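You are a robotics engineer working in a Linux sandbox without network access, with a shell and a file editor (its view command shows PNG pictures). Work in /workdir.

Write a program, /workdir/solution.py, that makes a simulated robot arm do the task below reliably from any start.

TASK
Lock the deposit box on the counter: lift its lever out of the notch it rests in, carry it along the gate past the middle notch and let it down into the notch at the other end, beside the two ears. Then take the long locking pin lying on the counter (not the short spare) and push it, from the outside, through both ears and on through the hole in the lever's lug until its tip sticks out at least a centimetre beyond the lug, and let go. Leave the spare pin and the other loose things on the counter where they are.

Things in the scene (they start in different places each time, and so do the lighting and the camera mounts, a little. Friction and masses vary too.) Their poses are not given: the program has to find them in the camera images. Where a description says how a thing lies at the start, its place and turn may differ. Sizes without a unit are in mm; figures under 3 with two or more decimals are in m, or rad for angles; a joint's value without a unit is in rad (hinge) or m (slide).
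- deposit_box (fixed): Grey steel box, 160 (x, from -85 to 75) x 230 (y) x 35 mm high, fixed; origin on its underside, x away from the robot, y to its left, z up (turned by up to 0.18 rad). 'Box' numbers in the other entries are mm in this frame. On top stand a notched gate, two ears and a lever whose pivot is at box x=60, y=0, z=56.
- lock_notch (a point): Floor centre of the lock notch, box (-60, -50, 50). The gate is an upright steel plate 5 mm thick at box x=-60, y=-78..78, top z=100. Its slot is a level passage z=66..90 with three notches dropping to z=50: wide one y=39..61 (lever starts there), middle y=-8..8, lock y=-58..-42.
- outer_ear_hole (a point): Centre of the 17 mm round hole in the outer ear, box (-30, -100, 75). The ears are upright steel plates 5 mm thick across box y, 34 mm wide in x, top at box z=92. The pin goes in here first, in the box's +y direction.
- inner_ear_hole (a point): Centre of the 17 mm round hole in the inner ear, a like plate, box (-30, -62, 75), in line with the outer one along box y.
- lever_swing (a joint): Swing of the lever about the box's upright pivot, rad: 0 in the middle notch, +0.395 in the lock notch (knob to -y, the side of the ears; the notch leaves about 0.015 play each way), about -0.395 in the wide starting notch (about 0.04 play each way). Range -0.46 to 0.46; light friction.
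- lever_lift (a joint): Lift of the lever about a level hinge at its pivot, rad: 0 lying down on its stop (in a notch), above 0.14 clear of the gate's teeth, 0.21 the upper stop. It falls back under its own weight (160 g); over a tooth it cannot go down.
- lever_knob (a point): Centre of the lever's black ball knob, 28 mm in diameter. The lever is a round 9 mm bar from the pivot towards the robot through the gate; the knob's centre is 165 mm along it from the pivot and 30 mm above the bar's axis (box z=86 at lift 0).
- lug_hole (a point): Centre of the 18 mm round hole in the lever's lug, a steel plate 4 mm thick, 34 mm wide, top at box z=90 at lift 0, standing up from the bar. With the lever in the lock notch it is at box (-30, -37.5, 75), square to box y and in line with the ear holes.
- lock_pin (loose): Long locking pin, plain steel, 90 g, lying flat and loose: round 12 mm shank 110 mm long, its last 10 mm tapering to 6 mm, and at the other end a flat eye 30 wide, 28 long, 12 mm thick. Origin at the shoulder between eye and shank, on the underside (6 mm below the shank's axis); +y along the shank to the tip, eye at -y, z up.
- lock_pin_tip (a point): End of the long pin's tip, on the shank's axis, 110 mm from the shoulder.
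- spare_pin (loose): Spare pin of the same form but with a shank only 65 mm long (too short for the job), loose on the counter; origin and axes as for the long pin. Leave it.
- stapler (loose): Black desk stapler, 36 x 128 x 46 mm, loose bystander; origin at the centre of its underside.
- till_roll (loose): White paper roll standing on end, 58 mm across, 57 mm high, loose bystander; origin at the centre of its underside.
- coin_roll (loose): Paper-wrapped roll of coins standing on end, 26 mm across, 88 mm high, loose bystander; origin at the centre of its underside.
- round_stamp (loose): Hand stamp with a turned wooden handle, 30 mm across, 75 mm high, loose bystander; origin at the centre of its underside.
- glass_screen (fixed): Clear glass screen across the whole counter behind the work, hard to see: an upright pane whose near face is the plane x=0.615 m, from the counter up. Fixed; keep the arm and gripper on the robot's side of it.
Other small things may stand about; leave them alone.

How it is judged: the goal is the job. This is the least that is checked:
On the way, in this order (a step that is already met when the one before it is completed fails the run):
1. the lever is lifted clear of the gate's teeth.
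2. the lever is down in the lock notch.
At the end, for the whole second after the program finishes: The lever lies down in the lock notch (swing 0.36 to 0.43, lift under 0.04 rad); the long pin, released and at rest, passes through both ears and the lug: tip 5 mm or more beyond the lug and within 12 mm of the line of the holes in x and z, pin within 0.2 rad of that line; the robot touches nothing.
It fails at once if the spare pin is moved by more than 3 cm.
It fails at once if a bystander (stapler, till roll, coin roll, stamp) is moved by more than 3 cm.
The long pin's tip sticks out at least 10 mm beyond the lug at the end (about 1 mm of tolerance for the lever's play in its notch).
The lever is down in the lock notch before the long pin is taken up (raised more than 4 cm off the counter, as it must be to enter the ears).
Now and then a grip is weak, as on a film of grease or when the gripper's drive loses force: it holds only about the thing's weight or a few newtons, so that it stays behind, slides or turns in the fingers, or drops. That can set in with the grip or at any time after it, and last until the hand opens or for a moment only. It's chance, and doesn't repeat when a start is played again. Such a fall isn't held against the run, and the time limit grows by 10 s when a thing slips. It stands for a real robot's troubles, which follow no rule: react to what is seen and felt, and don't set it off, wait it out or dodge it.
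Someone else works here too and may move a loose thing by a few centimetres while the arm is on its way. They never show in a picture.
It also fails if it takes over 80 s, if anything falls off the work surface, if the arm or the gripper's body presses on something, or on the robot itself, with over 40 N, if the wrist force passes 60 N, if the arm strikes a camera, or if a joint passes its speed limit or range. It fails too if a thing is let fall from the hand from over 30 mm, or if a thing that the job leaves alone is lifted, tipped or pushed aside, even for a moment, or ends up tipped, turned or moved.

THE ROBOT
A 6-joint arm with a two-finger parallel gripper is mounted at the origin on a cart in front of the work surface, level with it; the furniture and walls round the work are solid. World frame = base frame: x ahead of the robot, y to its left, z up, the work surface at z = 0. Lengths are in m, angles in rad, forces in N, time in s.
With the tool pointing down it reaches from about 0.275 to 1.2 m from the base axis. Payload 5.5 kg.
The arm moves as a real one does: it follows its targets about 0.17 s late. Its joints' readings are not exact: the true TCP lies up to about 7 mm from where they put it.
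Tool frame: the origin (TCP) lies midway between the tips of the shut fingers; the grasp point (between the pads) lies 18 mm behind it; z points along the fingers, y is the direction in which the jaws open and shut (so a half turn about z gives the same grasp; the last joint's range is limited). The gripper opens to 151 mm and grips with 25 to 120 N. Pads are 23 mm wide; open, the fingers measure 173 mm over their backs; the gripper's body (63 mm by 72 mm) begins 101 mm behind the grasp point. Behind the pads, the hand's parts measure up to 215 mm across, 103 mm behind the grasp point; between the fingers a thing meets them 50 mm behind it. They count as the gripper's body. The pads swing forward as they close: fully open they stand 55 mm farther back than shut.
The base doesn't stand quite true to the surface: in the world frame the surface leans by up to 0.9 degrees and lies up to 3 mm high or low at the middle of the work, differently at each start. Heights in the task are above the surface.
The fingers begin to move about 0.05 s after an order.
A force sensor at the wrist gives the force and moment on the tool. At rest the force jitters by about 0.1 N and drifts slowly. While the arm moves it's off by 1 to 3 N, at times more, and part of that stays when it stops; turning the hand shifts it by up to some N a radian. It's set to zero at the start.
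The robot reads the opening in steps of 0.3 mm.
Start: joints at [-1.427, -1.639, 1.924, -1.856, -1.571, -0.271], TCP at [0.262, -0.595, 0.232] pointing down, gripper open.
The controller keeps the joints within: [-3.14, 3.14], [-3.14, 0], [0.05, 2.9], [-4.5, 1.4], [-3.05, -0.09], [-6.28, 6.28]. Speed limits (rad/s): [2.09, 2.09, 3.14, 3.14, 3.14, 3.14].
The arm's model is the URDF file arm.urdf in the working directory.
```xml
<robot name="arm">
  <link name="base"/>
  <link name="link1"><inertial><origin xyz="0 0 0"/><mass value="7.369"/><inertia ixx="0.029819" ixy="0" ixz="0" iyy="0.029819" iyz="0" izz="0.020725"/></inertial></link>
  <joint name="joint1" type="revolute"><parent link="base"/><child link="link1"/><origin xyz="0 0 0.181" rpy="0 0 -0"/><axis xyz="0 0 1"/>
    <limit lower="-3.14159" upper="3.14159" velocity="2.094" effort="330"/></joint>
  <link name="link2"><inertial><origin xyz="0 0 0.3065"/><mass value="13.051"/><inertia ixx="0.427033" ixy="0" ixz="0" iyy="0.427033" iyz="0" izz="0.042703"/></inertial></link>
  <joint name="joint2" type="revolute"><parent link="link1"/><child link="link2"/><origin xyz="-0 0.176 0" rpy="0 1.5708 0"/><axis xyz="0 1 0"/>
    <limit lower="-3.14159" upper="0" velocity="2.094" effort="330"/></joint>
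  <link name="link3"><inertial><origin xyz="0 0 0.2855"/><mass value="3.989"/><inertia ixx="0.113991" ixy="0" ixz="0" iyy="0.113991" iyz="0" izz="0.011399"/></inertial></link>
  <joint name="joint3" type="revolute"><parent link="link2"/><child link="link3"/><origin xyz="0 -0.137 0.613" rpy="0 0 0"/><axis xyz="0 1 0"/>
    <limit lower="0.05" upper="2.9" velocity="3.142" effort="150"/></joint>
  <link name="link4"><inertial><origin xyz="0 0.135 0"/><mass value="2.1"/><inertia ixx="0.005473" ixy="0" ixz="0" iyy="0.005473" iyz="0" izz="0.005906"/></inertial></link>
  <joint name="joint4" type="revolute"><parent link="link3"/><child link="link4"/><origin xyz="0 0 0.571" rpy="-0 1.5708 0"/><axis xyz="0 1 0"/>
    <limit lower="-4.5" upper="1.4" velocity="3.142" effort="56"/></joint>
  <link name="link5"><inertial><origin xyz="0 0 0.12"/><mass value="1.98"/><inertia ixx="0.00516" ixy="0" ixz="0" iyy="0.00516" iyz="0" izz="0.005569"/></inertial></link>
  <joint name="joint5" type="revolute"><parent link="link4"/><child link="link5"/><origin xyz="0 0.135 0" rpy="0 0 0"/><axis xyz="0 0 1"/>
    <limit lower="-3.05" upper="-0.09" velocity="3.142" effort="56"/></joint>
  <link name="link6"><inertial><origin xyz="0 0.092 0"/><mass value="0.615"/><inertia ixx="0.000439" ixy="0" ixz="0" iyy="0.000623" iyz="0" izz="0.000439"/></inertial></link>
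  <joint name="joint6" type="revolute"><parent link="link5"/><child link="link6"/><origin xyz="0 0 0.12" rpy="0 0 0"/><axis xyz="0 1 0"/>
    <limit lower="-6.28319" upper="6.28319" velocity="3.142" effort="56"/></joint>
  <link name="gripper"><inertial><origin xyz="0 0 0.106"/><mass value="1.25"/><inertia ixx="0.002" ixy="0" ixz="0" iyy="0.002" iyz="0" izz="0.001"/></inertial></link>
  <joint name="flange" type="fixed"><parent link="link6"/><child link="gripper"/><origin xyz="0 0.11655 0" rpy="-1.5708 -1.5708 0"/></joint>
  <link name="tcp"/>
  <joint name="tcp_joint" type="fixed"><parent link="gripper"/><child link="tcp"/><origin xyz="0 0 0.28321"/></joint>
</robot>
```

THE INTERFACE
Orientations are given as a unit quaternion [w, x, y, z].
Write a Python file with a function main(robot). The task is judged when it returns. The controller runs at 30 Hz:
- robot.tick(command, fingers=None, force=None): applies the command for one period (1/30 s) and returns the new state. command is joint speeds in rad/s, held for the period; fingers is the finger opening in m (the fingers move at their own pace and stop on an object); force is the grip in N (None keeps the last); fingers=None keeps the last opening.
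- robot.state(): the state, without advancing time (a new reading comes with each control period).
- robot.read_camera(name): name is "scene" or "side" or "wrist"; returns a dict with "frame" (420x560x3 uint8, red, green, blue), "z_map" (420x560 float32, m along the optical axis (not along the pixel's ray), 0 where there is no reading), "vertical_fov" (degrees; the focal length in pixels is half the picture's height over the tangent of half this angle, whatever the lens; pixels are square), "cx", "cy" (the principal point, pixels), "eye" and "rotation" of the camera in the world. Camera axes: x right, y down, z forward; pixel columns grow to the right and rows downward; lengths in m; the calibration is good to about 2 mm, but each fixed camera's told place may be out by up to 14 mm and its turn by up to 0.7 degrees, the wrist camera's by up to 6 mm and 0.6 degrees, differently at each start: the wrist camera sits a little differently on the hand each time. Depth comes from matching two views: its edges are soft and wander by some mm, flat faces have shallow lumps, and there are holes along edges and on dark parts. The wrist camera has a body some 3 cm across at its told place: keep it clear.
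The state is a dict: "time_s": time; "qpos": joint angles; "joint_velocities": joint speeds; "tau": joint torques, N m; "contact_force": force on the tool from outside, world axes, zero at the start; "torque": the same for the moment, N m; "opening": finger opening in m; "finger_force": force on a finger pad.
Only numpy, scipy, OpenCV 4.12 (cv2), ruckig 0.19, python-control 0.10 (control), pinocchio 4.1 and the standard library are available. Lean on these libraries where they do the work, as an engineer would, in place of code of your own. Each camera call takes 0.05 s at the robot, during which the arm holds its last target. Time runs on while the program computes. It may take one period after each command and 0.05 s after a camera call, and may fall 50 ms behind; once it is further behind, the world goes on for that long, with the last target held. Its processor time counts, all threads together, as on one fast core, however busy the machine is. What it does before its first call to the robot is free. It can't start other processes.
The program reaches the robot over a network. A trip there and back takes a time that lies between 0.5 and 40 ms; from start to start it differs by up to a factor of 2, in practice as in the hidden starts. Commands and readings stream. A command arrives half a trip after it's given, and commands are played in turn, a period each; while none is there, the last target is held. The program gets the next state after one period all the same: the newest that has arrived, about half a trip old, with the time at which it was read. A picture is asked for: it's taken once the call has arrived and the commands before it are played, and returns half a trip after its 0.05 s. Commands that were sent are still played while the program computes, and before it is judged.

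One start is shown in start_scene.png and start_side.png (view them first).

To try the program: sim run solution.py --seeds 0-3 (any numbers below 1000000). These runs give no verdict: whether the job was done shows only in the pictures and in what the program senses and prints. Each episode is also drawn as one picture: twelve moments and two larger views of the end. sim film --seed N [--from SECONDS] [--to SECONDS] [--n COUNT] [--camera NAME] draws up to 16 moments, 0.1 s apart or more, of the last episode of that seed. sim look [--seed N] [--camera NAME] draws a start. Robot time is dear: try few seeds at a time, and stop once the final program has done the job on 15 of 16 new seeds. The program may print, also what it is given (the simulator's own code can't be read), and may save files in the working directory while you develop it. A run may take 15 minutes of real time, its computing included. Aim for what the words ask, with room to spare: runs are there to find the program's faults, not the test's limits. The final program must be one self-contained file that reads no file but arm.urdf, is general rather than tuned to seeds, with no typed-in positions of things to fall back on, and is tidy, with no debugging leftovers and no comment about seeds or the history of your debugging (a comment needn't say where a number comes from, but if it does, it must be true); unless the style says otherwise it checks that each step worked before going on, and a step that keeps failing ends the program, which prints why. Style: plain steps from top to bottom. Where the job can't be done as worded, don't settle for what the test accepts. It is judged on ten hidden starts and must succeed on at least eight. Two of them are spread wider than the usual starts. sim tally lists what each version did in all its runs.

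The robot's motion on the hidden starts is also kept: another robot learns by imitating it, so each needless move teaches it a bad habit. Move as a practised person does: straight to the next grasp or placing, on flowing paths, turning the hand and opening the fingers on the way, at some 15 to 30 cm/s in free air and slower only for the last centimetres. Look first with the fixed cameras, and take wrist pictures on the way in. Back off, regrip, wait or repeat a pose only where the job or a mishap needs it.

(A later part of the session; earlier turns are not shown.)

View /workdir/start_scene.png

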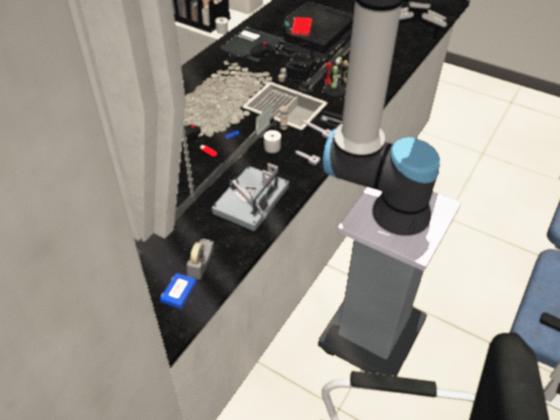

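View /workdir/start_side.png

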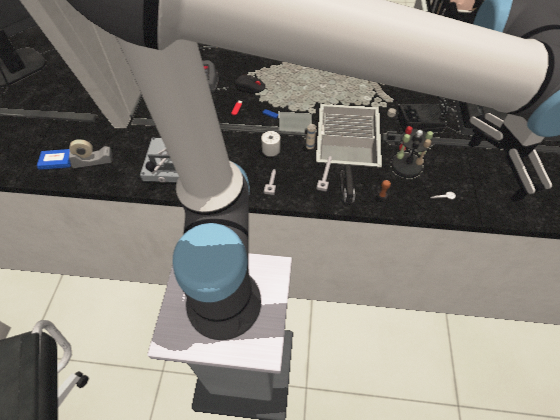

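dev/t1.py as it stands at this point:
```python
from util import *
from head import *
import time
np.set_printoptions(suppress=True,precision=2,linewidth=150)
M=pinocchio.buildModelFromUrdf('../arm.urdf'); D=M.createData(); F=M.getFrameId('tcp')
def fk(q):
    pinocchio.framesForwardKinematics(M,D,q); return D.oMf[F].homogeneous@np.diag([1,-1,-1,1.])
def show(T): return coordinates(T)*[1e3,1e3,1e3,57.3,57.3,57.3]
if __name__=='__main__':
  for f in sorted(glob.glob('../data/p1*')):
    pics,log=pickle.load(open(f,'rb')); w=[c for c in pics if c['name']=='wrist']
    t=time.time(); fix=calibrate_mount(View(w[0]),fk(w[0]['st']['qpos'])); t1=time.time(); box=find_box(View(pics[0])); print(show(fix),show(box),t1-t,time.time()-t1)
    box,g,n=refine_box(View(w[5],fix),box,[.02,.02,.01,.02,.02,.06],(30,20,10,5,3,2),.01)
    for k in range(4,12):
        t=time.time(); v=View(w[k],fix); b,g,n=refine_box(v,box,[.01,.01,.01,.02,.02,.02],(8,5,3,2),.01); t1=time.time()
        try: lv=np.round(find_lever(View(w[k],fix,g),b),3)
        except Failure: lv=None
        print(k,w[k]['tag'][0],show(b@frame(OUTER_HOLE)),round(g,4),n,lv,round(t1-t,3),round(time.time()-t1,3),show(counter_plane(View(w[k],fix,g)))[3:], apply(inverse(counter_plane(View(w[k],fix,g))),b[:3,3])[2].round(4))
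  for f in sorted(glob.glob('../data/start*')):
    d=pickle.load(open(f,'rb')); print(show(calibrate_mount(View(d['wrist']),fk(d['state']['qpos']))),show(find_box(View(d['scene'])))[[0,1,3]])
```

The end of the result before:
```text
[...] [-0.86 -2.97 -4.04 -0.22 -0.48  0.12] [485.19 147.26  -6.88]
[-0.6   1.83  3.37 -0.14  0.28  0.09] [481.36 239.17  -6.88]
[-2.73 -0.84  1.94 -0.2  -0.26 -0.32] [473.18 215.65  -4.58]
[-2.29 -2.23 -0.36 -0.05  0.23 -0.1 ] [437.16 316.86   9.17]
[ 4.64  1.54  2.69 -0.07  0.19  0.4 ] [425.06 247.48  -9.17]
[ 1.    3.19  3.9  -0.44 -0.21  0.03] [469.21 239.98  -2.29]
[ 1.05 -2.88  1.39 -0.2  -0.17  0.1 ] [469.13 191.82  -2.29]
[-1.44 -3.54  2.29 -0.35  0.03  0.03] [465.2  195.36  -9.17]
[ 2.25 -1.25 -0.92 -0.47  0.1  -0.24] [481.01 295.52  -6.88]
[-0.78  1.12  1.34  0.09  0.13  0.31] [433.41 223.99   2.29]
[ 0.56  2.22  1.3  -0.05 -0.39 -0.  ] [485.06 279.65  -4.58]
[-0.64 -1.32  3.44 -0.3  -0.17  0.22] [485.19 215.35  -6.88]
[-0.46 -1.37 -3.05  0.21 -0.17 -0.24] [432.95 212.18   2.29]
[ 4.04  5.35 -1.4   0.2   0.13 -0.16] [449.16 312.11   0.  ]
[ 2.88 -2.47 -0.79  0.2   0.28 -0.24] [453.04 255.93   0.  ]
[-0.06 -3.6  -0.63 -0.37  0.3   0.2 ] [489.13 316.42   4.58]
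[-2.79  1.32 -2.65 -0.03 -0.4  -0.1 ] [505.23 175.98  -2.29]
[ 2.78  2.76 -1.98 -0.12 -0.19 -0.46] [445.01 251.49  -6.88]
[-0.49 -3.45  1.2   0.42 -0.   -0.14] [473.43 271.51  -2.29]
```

```bash
cd /workdir/dev; cat >> head.py <<'E'


# ---------------------------------------------------------------- the pin

def spot_pin(view, floor, around, radius):
    """Rough pose and score of the long pin lying on the z = 0 plane of floor, near a point; None if unseen.

    A pin is a bright eye with a hole from which a bright ridge runs out; only the long pin's ridge
    goes on beyond the length of the spare.
    """
    cell = 2 * MM
    level = floor @ frame((0, 0, 10 * MM))
    x, y, _ = apply(inverse(level), around)
    span = radius + 0.13
    xs, ys = np.arange(x - min(span, 0.28), x + min(span, 0.28), cell), np.arange(y - span, y + span, cell)
    grey = view.from_above(view.grey, level, xs, ys)
    depth = view.from_above(view.depth, level, xs, ys)
    to_camera = (inverse(view.pose) @ level)[2]
    level_depth = to_camera[0] * xs[:, None] + to_camera[1] * ys + to_camera[3]
    height = 10 * MM + apply(inverse(level), view.eye)[2] * (1 - depth / level_depth)
    noise = 0.012 * level_depth ** 2
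    hidden = np.isnan(grey) | (height > 22 * MM + noise)
    shade = np.log(np.nan_to_num(grey) + 10)
    if hidden.all():
        return None
    shade = np.clip(shade - np.median(shade[~hidden]), 0, 1)
    shade[hidden | (height < 5 * MM - noise)] = 0

    offset = np.hypot(*np.mgrid[-14:15, -14:15]) * cell
    hole, ring, round_about = offset < 4 * MM, abs(offset - 11.5 * MM) < 2.5 * MM, abs(offset - 25 * MM) < 3 * MM
    eyes = cv2.filter2D(shade.astype(np.float32), -1, ring / ring.sum() - 0.4 * hole / hole.sum() - round_about / round_about.sum())
    peaks = np.argwhere((eyes == cv2.dilate(eyes, np.ones((11, 11)))) & (eyes > 0.2))
    peaks = sorted(peaks, key=lambda peak: -eyes[tuple(peak)])[:8]

    yaws = np.arange(0, 2 * np.pi, 0.035)
    along = np.c_[np.sin(yaws), np.cos(yaws)][:, None, None]
    across = along[..., ::-1] * [1, -1]
    stations = np.r_[np.arange(24, 68, 6), np.arange(88, 116, 4)] * MM
    rays = (along * stations[:, None, None] + across * np.array([-13, 0, 13])[:, None] * MM) / cell
    shade[hidden] = np.nan
    best = None
    for row, column in peaks:
        left, middle, right = np.moveaxis(sample(shade, rays + [column, row], 0), 2, 0)
        ridge = np.nan_to_num(middle - np.fmin(left, right) / 2 - np.fmax(left, right) / 2, nan=0.2)
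        near, far = ridge[:, stations < 0.08].mean(1), ridge[:, stations > 0.08].mean(1)
        total = cv2.blur(np.tile(near + far, 3), (1, 5)).ravel()[len(yaws):-len(yaws)]
        k = total.argmax()
        score = eyes[row, column] + near[k] + 2 * far[k]
        eye = level @ frame((xs[row], ys[column], SHANK_RADIUS - 10 * MM), yaws[k])
        if near[k] > 0.35 and far[k] > 0.15 and np.hypot(xs[row] - x, ys[column] - y) < radius:
            if best is None or score > best[1]:
                best = eye @ frame((EYE_LENGTH / 2, 0, 0)), score
    return best


def pin_outline(view, pin):
    """The pin's edges as seen from the camera: the shank's two sides, its tip and the top of the eye."""
    eye = apply(inverse(pin), view.eye)
    side = unit(np.array([0, eye[2], -eye[1]])) * SHANK_RADIUS
    start, end, tip = (np.array([x, 0, 0]) for x in (8 * MM, SHANK_LENGTH - 12 * MM, SHANK_LENGTH))
    pieces = [(start - side, end - side, 24), (end + side, start + side, 24), (tip - side / 4, tip + side / 4, 3)]
    half = EYE_WIDTH / 2
    for first, last, count in top_outline((-EYE_LENGTH, -half), (0, half), SHANK_RADIUS, eye, 8):
        if abs(first[0]) + abs(last[0]) > 0:
            pieces.append((first, last, count))
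    shoulder = SHANK_RADIUS if eye[0] < 0 else -SHANK_RADIUS
    pieces += [((0, y * MM, shoulder), (0, (y + 4) * MM, shoulder), 3) for y in (-13, 9)]
    return outline(pieces)


def refine_lying_pin(view, pin):
    """The pose of a pin that lies flat, from its edges; None if too few of them are there."""
    spread = [8 * MM, 8 * MM, 1e-5, 1e-5, 1e-5, 0.08]
    pin, _, matched = fit_model(view, pin, spread, pin_outline(view, pin), reaches=(6, 4, 3, 2))
    return pin if matched >= 30 else None
E
cat > t2.py <<'E'
from t1 import *
ims=[]
def draw(v,c,p,crop=None):
    im=c['frame'].copy()
    im=cv2.resize(im,None,fx=2,fy=2,interpolation=cv2.INTER_CUBIC)
    if p is not None:
        for u in v.project(apply(p,pin_outline(v,p)[0]))[0]: cv2.circle(im,tuple(np.round(u*2+.5).astype(int)),1,(255,0,0),-1)
    return im
if __name__=='__main__':
  for f in sorted(glob.glob('../data/p1*')):
    pics,log=pickle.load(open(f,'rb')); w=[c for c in pics if c['name']=='wrist']
    fix=calibrate_mount(View(w[0]),fk(w[0]['st']['qpos']))
    for k in (1,2,3,11,12,13):
        t=time.time(); v=View(w[k],fix,1.002); fl=counter_plane(v); r=spot_pin(v,fl,np.r_[.45,v.eye[1],0],.25); p=r and refine_lying_pin(v,r[0])
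        print(k,r and (show(r[0]),round(r[1],2)),None if p is None else show(p),round(time.time()-t,3))
        if k in(2,12,13): ims.append(draw(v,w[k],p)[:600,100:])
  cv2.imwrite('../pics/a.png',cv2.resize(np.vstack([np.hstack(ims[i:i+3]) for i in range(0,9,3)])[...,::-1],None,fx=.65,fy=.65,interpolation=cv2.INTER_AREA))
  ims=[]
  for f in sorted(glob.glob('../data/start*')):
    d=pickle.load(open(f,'rb')); t=time.time(); v=View(d['side']); r=spot_pin(v,counter_plane(v),np.r_[.45,-.1,0],.35); print(r and round(r[1],2),round(time.time()-t,3),end=' | ')
    ims.append(draw(v,d['side'],r and r[0])[220:440,400:780])
  cv2.imwrite('../pics/b.png',np.vstack([np.hstack(ims[i:i+5]) for i in range(0,30,5)])[...,::-1])
E
OMP_NUM_THREADS=1 python3 t2.py
```

View /workdir/pics/a.png

View /workdir/pics/b.png

```text
1 (array([ 437.89, -196.23,    8.82,   32.09,    0.16,    0.04]), np.float32(1.23)) None 0.019
2 (array([ 525.55, -133.66,    9.65,  138.38,   -0.02,    0.15]), np.float32(3.9)) [ 526.64 -133.27    9.65  138.27   -0.02    0.15] 0.018
3 None None 0.016
11 None None 0.015
12 (array([ 529.49, -135.26,   12.4 ,  138.38,    0.3 ,    0.02]), np.float32(3.93)) [ 529.76 -135.73   12.4   138.13    0.3     0.02] 0.017
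13 (array([ 525.83, -134.13,   12.23,  136.37,    0.2 ,   -0.03]), np.float32(3.93)) [ 528.55 -134.75   12.24  138.09    0.2    -0.03] 0.021
1 (array([ 413.82, -245.28,    5.86,   -9.06,   -0.02,    0.01]), np.float32(3.88)) [ 412.46 -244.16    5.86   -9.83   -0.02    0.01] 0.017
2 (array([ 413.88, -247.43,    7.22,   -7.06,   -0.12,   -0.02]), np.float32(2.33)) [ 413.07 -244.57    7.22   -9.37   -0.12   -0.02] 0.018
3 (array([ 413.95, -127.51,    8.94,    0.  ,   -0.33,   -0.02]), np.float32(2.12)) [ 412.73 -127.52    8.94    2.4    -0.33   -0.03] 0.018
11 None None 0.015
12 None None 0.015
13 (array([ 415.76, -246.26,    9.01,   -9.06,   -0.42,    0.04]), np.float32(3.92)) [ 414.6  -247.33    9.     -9.12   -0.42    0.04] 0.018
1 None None 0.014
2 (array([ 499.81, -118.56,    6.01, -151.45,   -1.07,    0.05]), np.float32(3.91)) [ 499.35 -118.47    6.01 -151.78   -1.07    0.05] 0.017
3 None None 0.015
11 (array([298.09,   3.36,  10.16, -73.24,  -0.56,  -0.47]), np.float32(1.18)) None 0.016
12 (array([ 501.78, -121.81,    9.1 , -151.45,   -0.79,    0.47]), np.float32(3.88)) [ 502.68 -122.17    9.1  -151.9    -0.79    0.48] 0.016
13 (array([ 499.8 , -121.14,    8.81, -151.45,   -0.84,    0.26]), np.float32(3.92)) [ 500.64 -120.27    8.79 -151.82   -0.84    0.27] 0.017
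3.55 0.018 | 2.27 0.018 | 3.66 0.019 | 2.23 0.017 | 3.48 0.017 | 3.73 0.017 | 3.67 0.017 | 2.85 0.018 | 3.0 0.017 | 2.87 0.018 | 3.34 0.02 | 3.62 0.02 | 3.19 0.02 | 3.56 0.018 | 2.83 0.02 | 3.65 0.019 | 2.72 0.019 | 2.73 0.021 | 3.07 0.02 | 2.21 0.018 | 2.89 0.021 | 3.74 0.019 | 2.99 0.023 | 2.65 0.02 | 3.51 0.021 | 3.67 0.019 | 2.72 0.02 | 2.93 0.023 | 3.11 0.017 | 2.19 0.02 |
```

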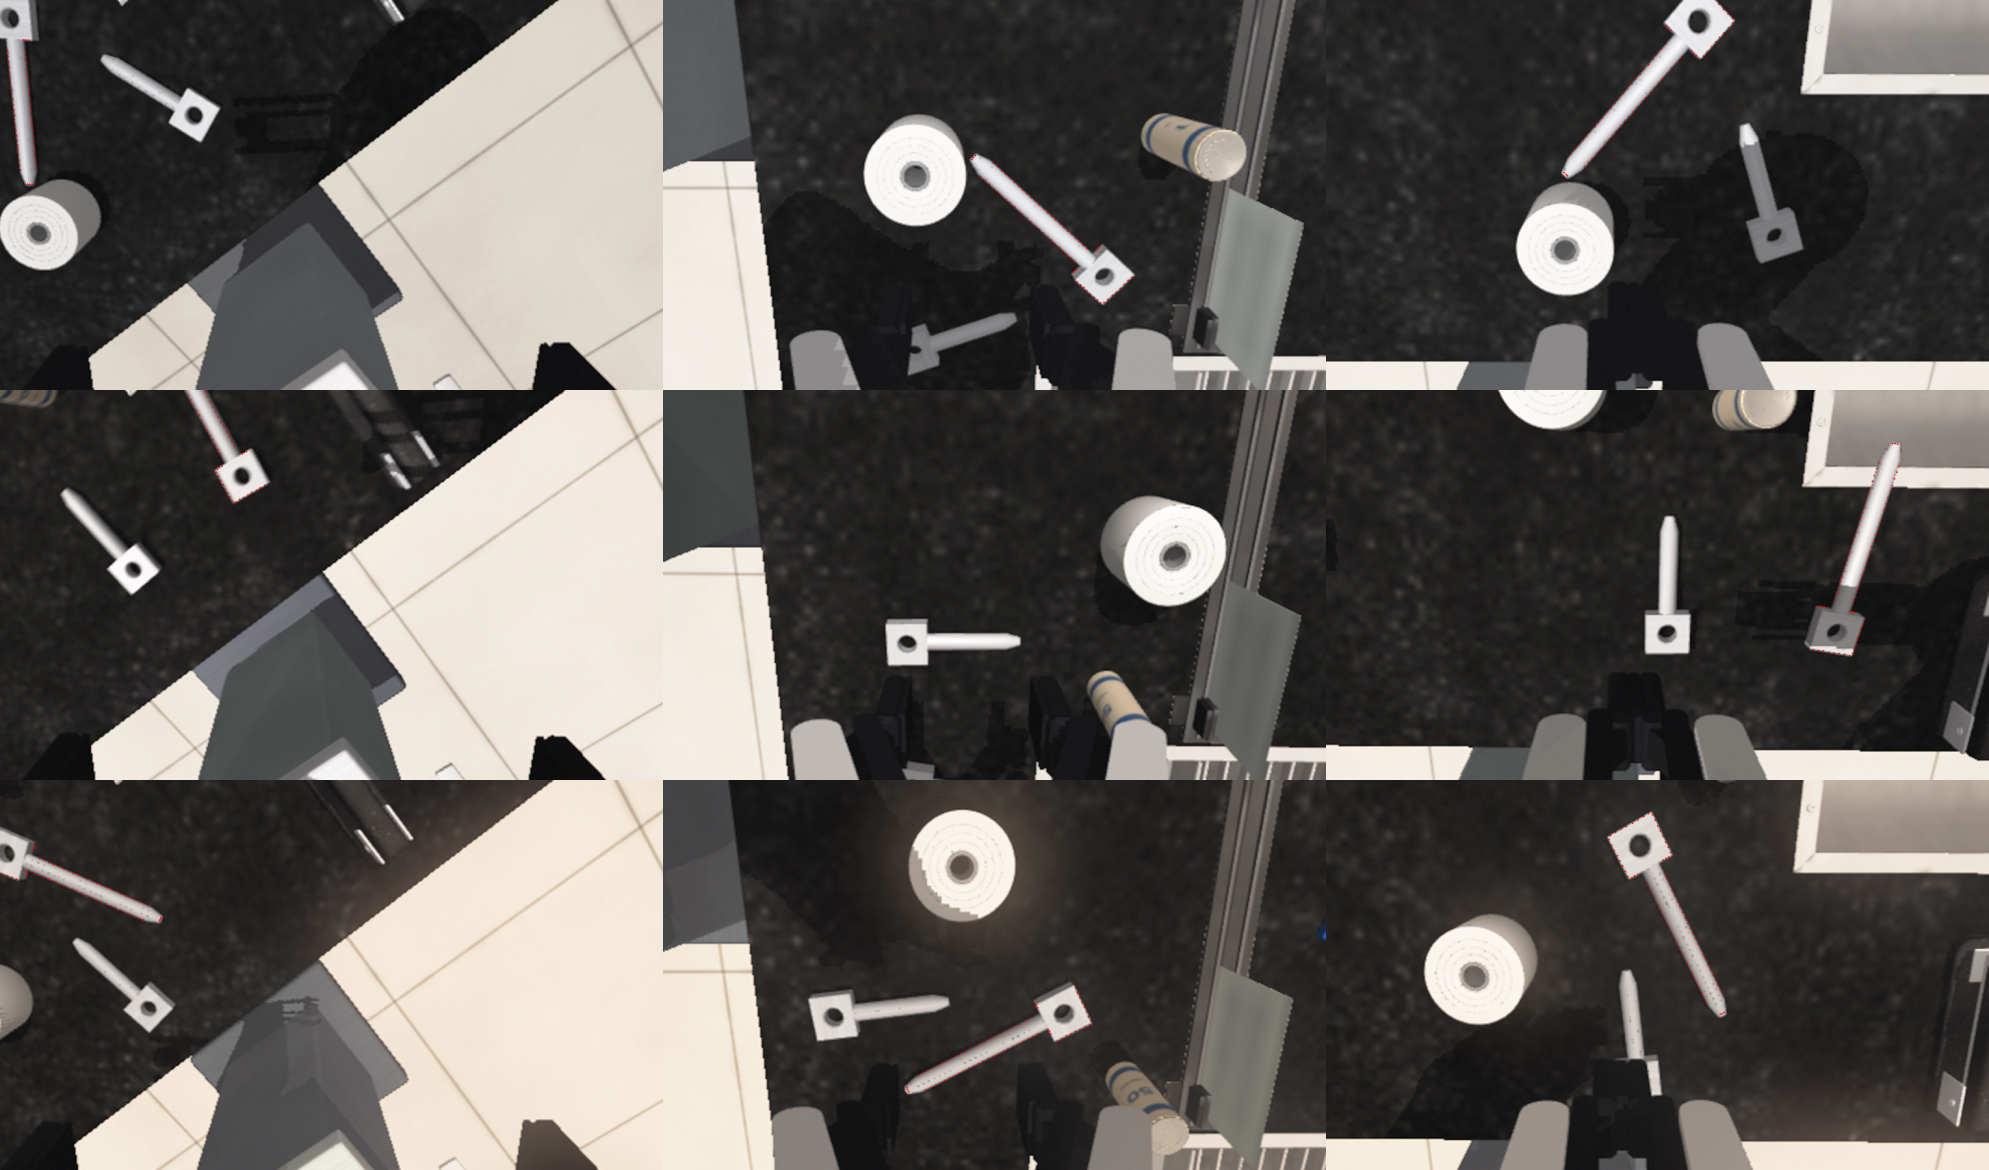

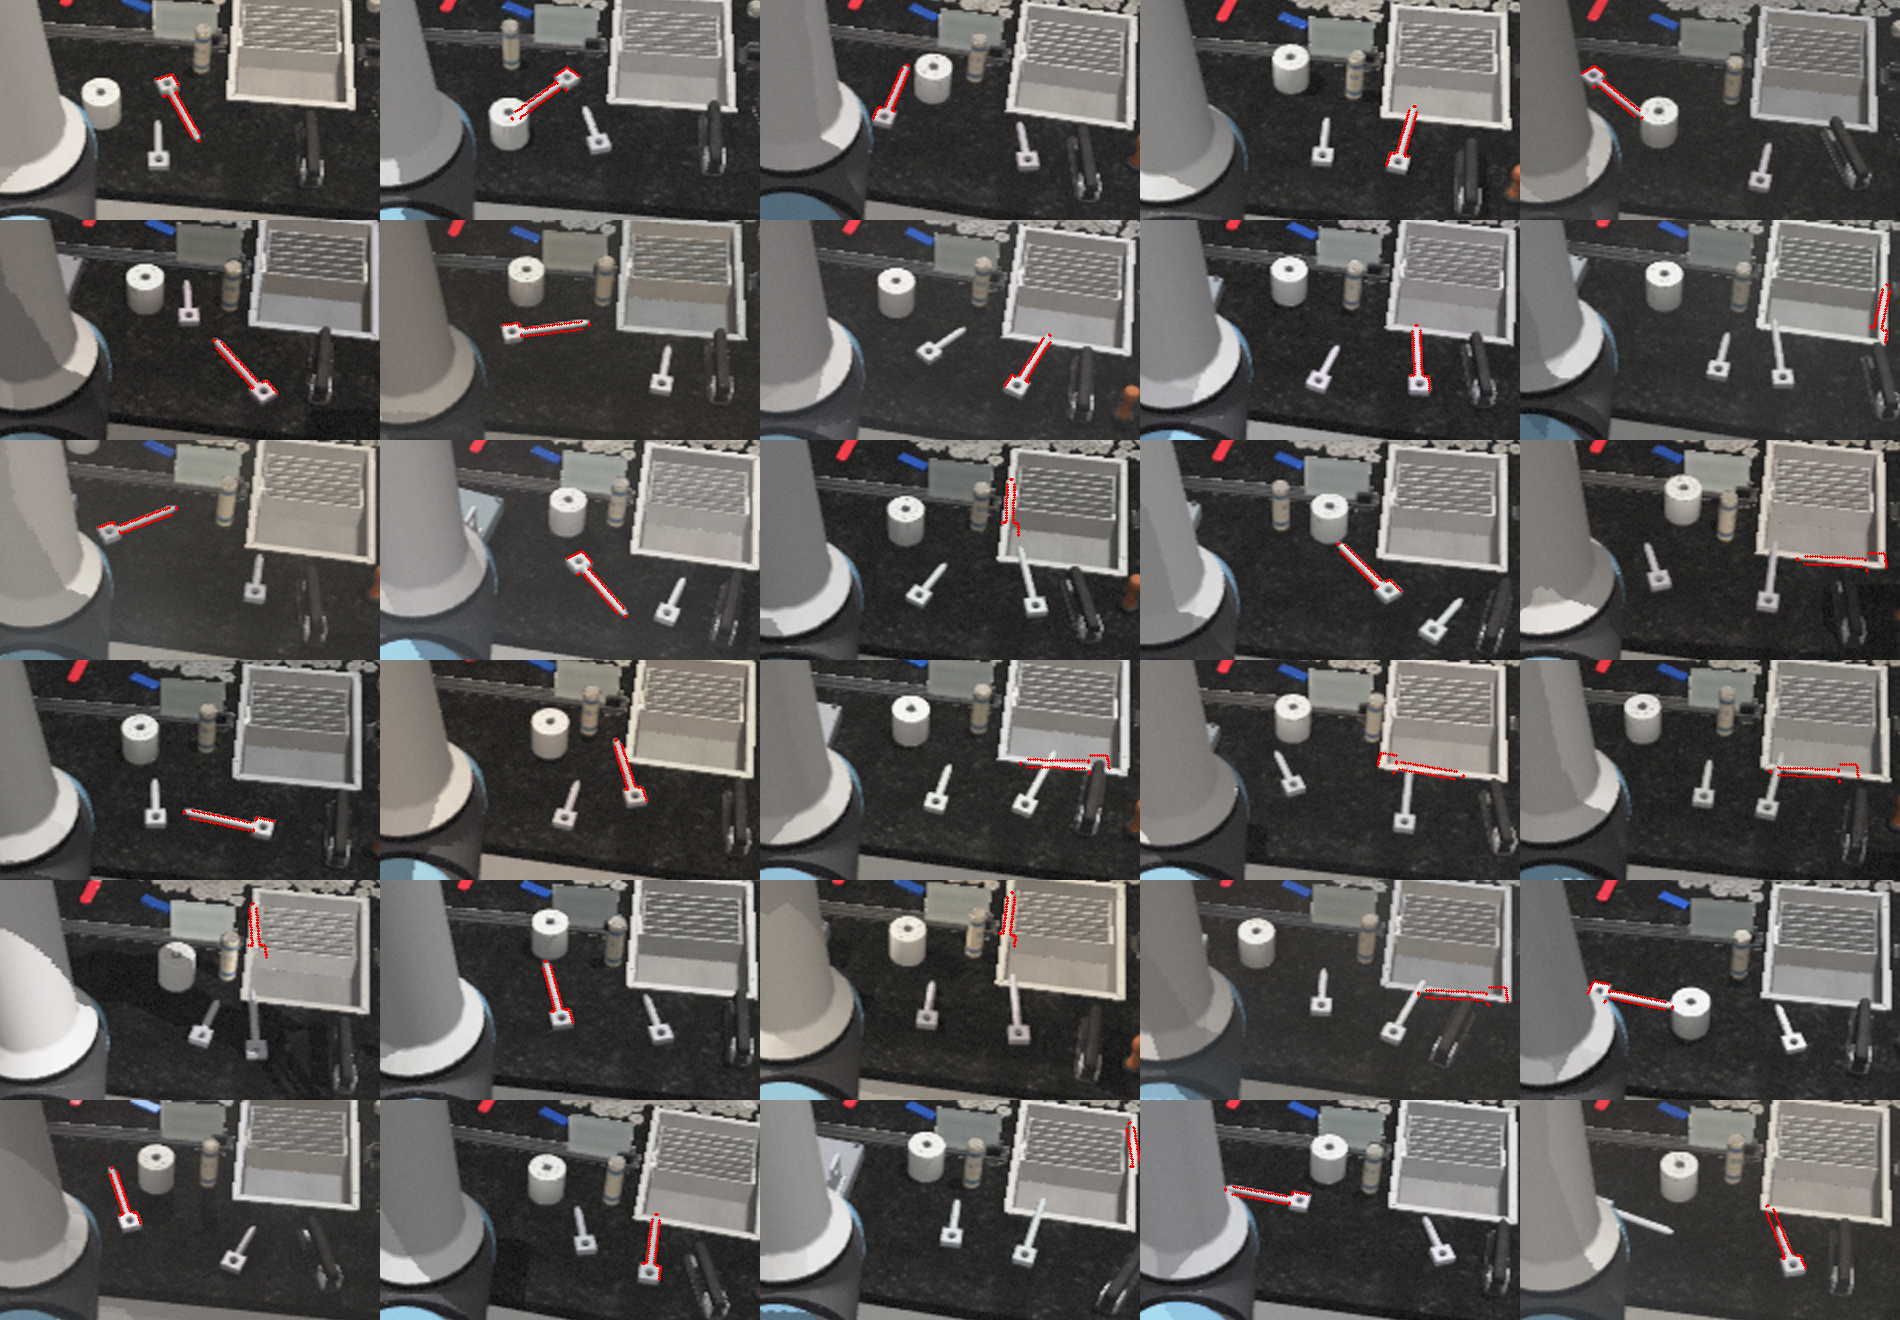

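```bash
cd /workdir/dev; sed -i 's/(eyes > 0.2))/(eyes > 0.4))/' head.py; cat > arm.py <<'E'


# ---------------------------------------------------------------- the arm

class Mishap(Exception):
    """A step went wrong in a way that another try may mend."""


def progress(time, duration):
    """Share of a stroke done: it speeds up and slows down smoothly, and cruises if it is long."""
    ramp, time = min(RAMP, duration / 2), np.clip(time, 0, duration)

    def ramped(t):
        return (t - ramp / np.pi * np.sin(np.pi * t / ramp)) / 2 if t < ramp else t - ramp / 2

    cruise = duration - ramp
    return ramped(time) / cruise if time < duration / 2 else 1 - ramped(duration - time) / cruise


def duration_of(shift, speed=FREE_SPEED):
    """Time for a stroke over a shift in (x, y, z, yaw, pitch, roll)."""
    cruise = max(np.linalg.norm(shift[:3]) / speed, np.linalg.norm(shift[3:]) / TURN_SPEED)
    return max(0.4, cruise + RAMP if cruise > RAMP else 2 * np.sqrt(cruise * RAMP))


class Arm:
    """Moves the hand by overlapping strokes, so that one movement flows into the next."""

    def __init__(self, robot):
        self.model = pinocchio.buildModelFromUrdf("arm.urdf")
        self.data = self.model.createData()
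        self.tcp = self.model.getFrameId("tcp")
        self.robot = robot
        self.state = robot.state()
        self.joints = np.array(self.state["qpos"])
        self.rest = coordinates(self.hand)     # the target, without the strokes still under way
        self.strokes = []                      # (path, start, duration); path maps 0..1 to a shift
        self.clock = 0.0
        self.fingers, self.grip = None, None
        self.force_zero = np.zeros(3)
        self.mount_fix, self.depth_gain = np.eye(4), 1.0

    def forward(self, joints):
        pinocchio.framesForwardKinematics(self.model, self.data, joints)
        return self.data.oMf[self.tcp].homogeneous @ np.diag([1.0, -1, -1, 1])

    @property
    def hand(self):
        return self.forward(np.array(self.state["qpos"]))

    @property
    def opening(self):
        return self.state["opening"]

    @property
    def force(self):
        return self.state["contact_force"] - self.force_zero

    @property
    def goal(self):
        return self.rest + sum(path(1.0) for path, _, _ in self.strokes)

    @property
    def time_left(self):
        return max([start + duration - self.clock for _, start, duration in self.strokes], default=0.0)

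    def shift_to(self, pose):
        return coordinates(pose, self.goal[3]) - self.goal

    def stroke(self, path, duration=None, delay=0.0):
        """Add a stroke: a function of its progress, or a straight shift."""
        if not callable(path):
            shift = np.r_[path, np.zeros(6 - len(path))]
            path, duration = (lambda s: s * shift), duration or duration_of(shift)
        self.strokes.append((path, self.clock + delay, duration))

    def look(self):
        return View(self.robot.read_camera("wrist"), self.mount_fix, self.depth_gain)

    def tick(self):
        self.clock += DT
        self.rest = self.rest + sum(path(1.0) for path, start, duration in self.strokes if start + duration <= self.clock)
        self.strokes = [stroke for stroke in self.strokes if stroke[1] + stroke[2] > self.clock]
        target = self.rest + sum(path(progress(self.clock - start, duration)) for path, start, duration in self.strokes)
        wanted, joints = frame(target[:3], *target[3:]), self.joints
        for _ in range(3):
            now = self.forward(joints)
            error = np.r_[wanted[:3, 3] - now[:3, 3], pinocchio.log3(wanted[:3, :3] @ now[:3, :3].T)]
            jacobian = pinocchio.computeFrameJacobian(self.model, self.data, joints, self.tcp, pinocchio.LOCAL_WORLD_ALIGNED)
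            joints = joints + np.linalg.solve(jacobian, error)
        speeds = (joints - self.joints) / DT
        speeds /= max(1.0, (abs(speeds) / (0.85 * self.model.velocityLimit)).max())
        self.joints = self.joints + speeds * DT
        self.state = self.robot.tick(speeds, self.fingers, self.grip)

    def run(self, seconds, watch=None, force_limit=FORCE_LIMIT, give=None):
        """Go on for a while; stop short with a Mishap if the hand meets something or watch() objects.

        give: a matrix that says in which directions the hand gives way to the force on it.
        """
        for _ in range(round(seconds / DT)):
            self.tick()
            size = np.linalg.norm(self.force)
            trouble = "the hand met something" if size > force_limit else watch and watch()
            if trouble:
                self.halt()
                raise Mishap(trouble)
            if give is not None and size > FORCE_NOISE:
                self.rest[:3] += GIVE * DT * (1 - FORCE_NOISE / size) * (give @ self.force)

    def finish(self, early=0.0, **checks):
        """Run the strokes until `early` seconds before their end."""
        self.run(self.time_left - early, **checks)

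    def halt(self):
        """Drop the strokes and hold the hand where it is now."""
        self.rest, self.strokes = coordinates(self.hand, self.goal[3]), []
        for _ in range(4):
            self.tick()

    def close(self, grip):
        """Shut the fingers and return the opening at which they stop."""
        self.fingers, self.grip = 0.0, grip
        openings = []
        while len(openings) < 7 or (openings[-3] - openings[-1] > 0.4 * MM and len(openings) < 45):
            self.run(DT, force_limit=2 * FORCE_LIMIT, give=np.eye(3))
            openings.append(self.opening)
        return self.opening
E
cat > consts.py <<'E'
FREE_SPEED, TURN_SPEED, RAMP = 0.28, 1.6, 0.6
FORCE_LIMIT, FORCE_NOISE = 15.0, 3.0
GIVE = 0.0002                                  # m/s per N
E
cat > job0.py <<'E'

def sh(T): return np.round(coordinates(T)*[1e3,1e3,1e3,57.3,57.3,57.3],1)
def knob_grasp(box, swing, lift):
    knob = apply(lever_frame(swing, lift), KNOB)
    return box @ frame(knob - [0, 0, 18 * MM], swing / 2)

def main(robot):
    arm = Arm(robot)
    box = find_box(View(robot.read_camera("scene")))
    arm.mount_fix = calibrate_mount(arm.look(), arm.hand)
    UP=frame((0,0,.075))
    shift = arm.shift_to(knob_grasp(box,-LOCK_SWING,0)@UP)
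    T=duration_of(shift)
    bulge=np.array([.07,0,.03,0,0,0])
    arm.stroke(lambda s: s*shift+4*s*(1-s)*bulge, T)
    S=[]
    for left in (.58*T,.4*T):
        arm.finish(left); v=arm.look(); S.append(spot_pin(v,counter_plane(v),np.r_[.45,v.eye[1]+.05,0],.25))
    arm.fingers=.044
    arm.finish(.7); v=arm.look()
    box,arm.depth_gain,n=refine_box(v,box,[.02,.02,.01,.02,.02,.06],(30,20,10,5,3,2),.01); print('box',sh(box@frame(OUTER_HOLE)),arm.depth_gain,n)
    arm.stroke(arm.shift_to(knob_grasp(box,-LOCK_SWING,0)@UP),.7)
    S.append(spot_pin(v,counter_plane(v),np.r_[.45,v.eye[1],0],.25)); print([s and s[1] for s in S])
    pin=max([s for s in S if s],key=lambda s:s[1])[0]
    arm.finish(.3)
    arm.stroke(arm.shift_to(knob_grasp(box,-LOCK_SWING,0)),1.1)
    arm.run(.35); v=arm.look(); box,_,n=refine_box(v,box,[.003]*3+[.005]*3,(6,3,2)); sw,li=find_lever(v,box); print('box',sh(box@frame(OUTER_HOLE)),n,sw,li)
    arm.stroke(arm.shift_to(knob_grasp(box,sw,0)),.45)
    arm.finish(-.05)
    arm.force_zero=arm.state['contact_force'].copy()
    print('knob',arm.close(25))
    c=lambda s,l: coordinates(knob_grasp(box,s,l))
    arm.stroke(lambda s:c(sw,s*CLEAR_LIFT)-c(sw,0),.7)
    arm.stroke(lambda s:c(sw+s*(LOCK_SWING-sw),CLEAR_LIFT)-c(sw,CLEAR_LIFT),1.6,.45)
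    arm.stroke(lambda s:c(LOCK_SWING,CLEAR_LIFT+s*(.012-CLEAR_LIFT))-c(LOCK_SWING,CLEAR_LIFT),.8,1.9)
    arm.finish(-.15,force_limit=30,give=np.eye(3))
    arm.fingers=.046; arm.run(.2,force_limit=30)
    arm.stroke([0,0,.075],.8); arm.run(.2)
    v=arm.look(); box,_,n=refine_box(v,box,[.003]*3+[.005]*3,(6,3,2)); print('box',sh(box@frame(OUTER_HOLE)),n,find_lever(v,box))
    G=frame((-.012,0,-.004))
    shift=arm.shift_to(pin@G@frame((0,0,.12))); arm.stroke(shift,delay=.25)
    arm.finish(.4); arm.stroke([0,0,-.12],1.4)
    for w in (.35,.45):
        arm.run(w); v=arm.look(); r=spot_pin(v,counter_plane(v),pin[:3,3],.1); pin=refine_lying_pin(v,r[0]); print('pin',r[1],sh(pin))
        arm.stroke(arm.shift_to(pin@G),.5)
    arm.finish(-.1)
    arm.force_zero=arm.state['contact_force'].copy()
    print('eye',arm.close(60))
    v=arm.look(); fl=counter_plane(v); p2=refine_lying_pin(v,pin); held=inverse(arm.hand)@p2; print('held',sh(held),'height',apply(inverse(fl),p2[:3,3])[2])
    line=box@frame(OUTER_HOLE,np.pi/2)
    at=lambda d: line@frame((d-SHANK_LENGTH,0,0))@inverse(held)
    arm.stroke([0,0,.1],1.0)
    shift=arm.shift_to(at(-.025)@frame((0,0,.032))); arm.stroke(shift,delay=.5)
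    arm.run(.9); arm.look()
    arm.finish(.5); arm.stroke([0,0,-.032],.7); arm.finish(.2); arm.look()
    arm.force_zero=arm.state['contact_force'].copy()
    arm.stroke(arm.shift_to(at(.022)),1.4)
    give=np.eye(3)-np.outer(line[:3,0],line[:3,0])
    arm.finish(-.2,give=give); v=arm.look()
    b,_,n=refine_box(v,box,[.003]*3+[.005]*3,(6,3,2)); print('box in',sh(b@frame(OUTER_HOLE)),n)
    arm.stroke(arm.shift_to(at(.1)),1.6); arm.finish(-.2,give=give); v=arm.look()
    b,_,n=refine_box(v,box,[.003]*3+[.005]*3,(6,3,2)); print('box in',sh(b@frame(OUTER_HOLE)),n)
    arm.fingers=.046; arm.run(.25); arm.stroke([0,0,.07],.8); arm.finish(-.1); v=arm.look()
    b,_,n=refine_box(v,box,[.003]*3+[.005]*3,(6,3,2)); print('box in',sh(b@frame(OUTER_HOLE)),n)
    # touch test on the lid's far side of the ears
    if TOUCH:
        fl=counter_plane(v); arm.fingers=.03
        arm.stroke(arm.shift_to(b@frame((.03,-.08,.14),np.pi/2))); arm.finish()
        arm.stroke(arm.shift_to(b@frame((.03,-.08,.042),np.pi/2))); arm.finish(-.4); arm.force_zero=arm.state['contact_force'].copy()
        out=[]
        for i in range(100):
            arm.rest[2]-=.00015; arm.tick(); out.append((apply(inverse(b),arm.rest[:3])[2]*1e3-35,apply(inverse(b),arm.hand[:3,3])[2]*1e3-35,arm.force[2]))
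            if arm.force[2]>14: break
        for i in range(8): arm.tick()
        out.append((apply(inverse(b),arm.rest[:3])[2]*1e3-35,apply(inverse(b),arm.hand[:3,3])[2]*1e3-35,arm.force[2]))
        print(np.round(out[-10:],2).tolist())
        arm.stroke([0,0,.02]); arm.finish(force_limit=60)
TOUCH=True
E
cat > logwrap.py <<'E'


_main = main
def main(robot):
    import pickle, time, traceback, builtins
    L = {'pics': [], 'log': [], 'out': []}
    class Spy:
        def state(s): return robot.state()
        def tick(s, c, fingers=None, force=None):
            fingers, force = _inject(robot.state(), fingers, force, L)
            st = robot.tick(c, fingers, force); L['log'].append((np.array(c), fingers, force, st)); return st
        def read_camera(s, n):
            c = robot.read_camera(n); L['pics'].append(dict(c, name=n, st=robot.state())); return c
    def pr(*a):
        t = '%.2f ' % robot.state()['time_s'] + ' '.join(map(str, a)); L['out'].append(t); builtins.print(t)
    globals()['print'] = pr
    try: _main(Spy())
    except Exception: pr(traceback.format_exc())
    name = f'r_{time.time_ns()}'; pr(name)
    pickle.dump(L, open(f'/workdir/data/{name}.pkl', 'wb'))
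def _inject(st, fingers, force, L): return fingers, force
E
cat head.py consts.py arm.py job0.py logwrap.py > try0.py; cd ..; sim run dev/try0.py --seeds 0-2
```

```text
seed 0: ran (25.99 s)
  peaks (forces smoothed over 0.04 s; joint_speed as a share of its limit): {'wrist_N': 42.33, 'joint_speed': 0.66}
  printed:
    3.65 box [ 4.170e+02  1.445e+02  8.310e+01 -1.010e+01 -4.000e-01  3.000e-01] 1.0024095639425825 132
    3.65 [np.float32(3.902252), np.float32(2.1947198), None]
    4.47 box [ 4.171e+02  1.455e+02  8.360e+01 -1.020e+01 -4.000e-01  5.000e-01] 83 -0.38399999999999995 0.0
    5.61 knob 0.025759999999999998
    8.93 box [ 4.161e+02  1.449e+02  8.350e+01 -1.020e+01 -4.000e-01  3.000e-01] 55 (np.float64(0.39200000000000074), np.float64(0.0))
    11.28 pin 3.923494 [ 5.307e+02 -1.345e+02  1.200e+01  1.382e+02  4.000e-01 -1.000e-01]
    11.83 pin 3.9241338 [ 5.307e+02 -1.339e+02  1.200e+01  1.382e+02  4.000e-01 -1.000e-01]
    12.83 eye 0.026039999999999997
    12.92 held [12.1 -0.1  3.2 -0.1 -0.1  0. ] height 0.005758263836767802
    16.62 box in [ 4.168e+02  1.430e+02  8.200e+01 -1.010e+01 -2.000e-01  3.000e-01] 46
    18.50 box in [ 4.174e+02  1.436e+02  8.260e+01 -1.010e+01 -2.000e-01  3.000e-01] 66
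    19.76 box in [ 4.174e+02  1.435e+02  8.270e+01 -1.020e+01 -2.000e-01  2.000e-01] 65
    24.26 [[-1.4, -0.51, 0.07], [-1.55, -0.66, 0.02], [-1.7, -0.81, 0.09], [-1.85, -0.96, 0.22], [-2.0, -1.11, -0.08], [-2.15, -1.26, 3.19], [-2.3, -1.31, 6.78], [-2.45, -1.36, 10.49], [-2.6, -1.4, 14.24], [-2.6, -1.54, 36.78]]
    24.66 r_1799220159384686885
seed 1: ran (14.51 s)
  peaks (forces smoothed over 0.04 s; joint_speed as a share of its limit): {'wrist_N': 16.87, 'joint_speed': 0.44}
  printed:
    3.64 box [ 4.135e+02  1.651e+02  7.840e+01  9.100e+00  4.000e-01 -3.000e-01] 1.0034812584551007 86
    3.64 [np.float32(3.9004388), None, None]
    4.46 box [ 4.142e+02  1.653e+02  7.990e+01  9.100e+00  4.000e-01 -3.000e-01] 80 -0.416 0.0
    5.56 knob 0.025759999999999998
    8.87 box [ 4.121e+02  1.640e+02  7.920e+01  9.100e+00  5.000e-01 -3.000e-01] 53 (np.float64(0.3800000000000007), np.float64(0.005999999999999998))
    11.61 pin 3.911522 [ 5.043e+02 -1.186e+02  8.700e+00 -1.519e+02 -5.000e-01  4.000e-01]
    12.15 pin 3.9105778 [ 5.040e+02 -1.182e+02  8.800e+00 -1.519e+02 -5.000e-01  4.000e-01]
    13.18 Traceback (most recent call last):
      File "/workdir/dev/try0.py", line 596, in main
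        try: _main(Spy())
             ~~~~~^^^^^^^
      File "/workdir/dev/try0.py", line 549, in main
        print('eye',arm.close(60))
                    ~~~~~~~~~^^^^
      File "/workdir/dev/try0.py", line 499, in close
        self.run(DT, force_limit=2 * FORCE_LIMIT, give=np.eye(3))
        ~~~~~~~~^^^^^^^^^^^^^^^^^^^^^^^^^^^^^^^^^^^^^^^^^^^^^^^^^
      File "/workdir/dev/try0.py", line 480, in run
        raise Mishap(trouble)
    program.Mishap: the hand met something
    
    13.18 r_1799220142447123420
seed 2: ran (14.2 s)
  peaks (forces smoothed over 0.04 s; joint_speed as a share of its limit): {'wrist_N': 18.79, 'joint_speed': 0.34}; upsets: ['lock_pin was moved 19 mm at 10.7 s']
  printed:
    3.67 box [462.  152.   81.2  -8.4  -0.7   0.5] 1.0022105194428026 132
    3.67 [np.float32(3.935791), np.float32(1.8020823), np.float32(1.2979723)]
    4.47 box [462.  151.9  81.2  -8.7  -0.8   0.8] 81 -0.40399999999999997 0.0
    5.58 knob 0.025759999999999998
    8.88 box [ 4.605e+02  1.519e+02  8.140e+01 -8.500e+00 -8.000e-01  2.000e-01] 75 (np.float64(0.39200000000000074), np.float64(0.005999999999999998))
    11.32 pin 3.696527 [ 4.303e+02 -2.563e+02  7.800e+00 -9.200e+00 -3.000e-01 -0.000e+00]
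    11.85 pin 3.7803812 [ 4.309e+02 -2.555e+02  7.700e+00 -9.300e+00 -3.000e-01 -0.000e+00]
    12.88 Traceback (most recent call last):
      File "/workdir/dev/try0.py", line 596, in main
        try: _main(Spy())
             ~~~~~^^^^^^^
      File "/workdir/dev/try0.py", line 549, in main
        print('eye',arm.close(60))
                    ~~~~~~~~~^^^^
      File "/workdir/dev/try0.py", line 499, in close
        self.run(DT, force_limit=2 * FORCE_LIMIT, give=np.eye(3))
        ~~~~~~~~^^^^^^^^^^^^^^^^^^^^^^^^^^^^^^^^^^^^^^^^^^^^^^^^^
      File "/workdir/dev/try0.py", line 480, in run
        raise Mishap(trouble)
    program.Mishap: the hand met something
    
    12.88 r_1799220142333669509
seed 0 drawn, picture: /workdir/pics/film_36_0.png
seed 1 drawn, picture: /workdir/pics/film_36_1.png
seed 2 drawn, picture: /workdir/pics/film_36_2.png
3 run
```

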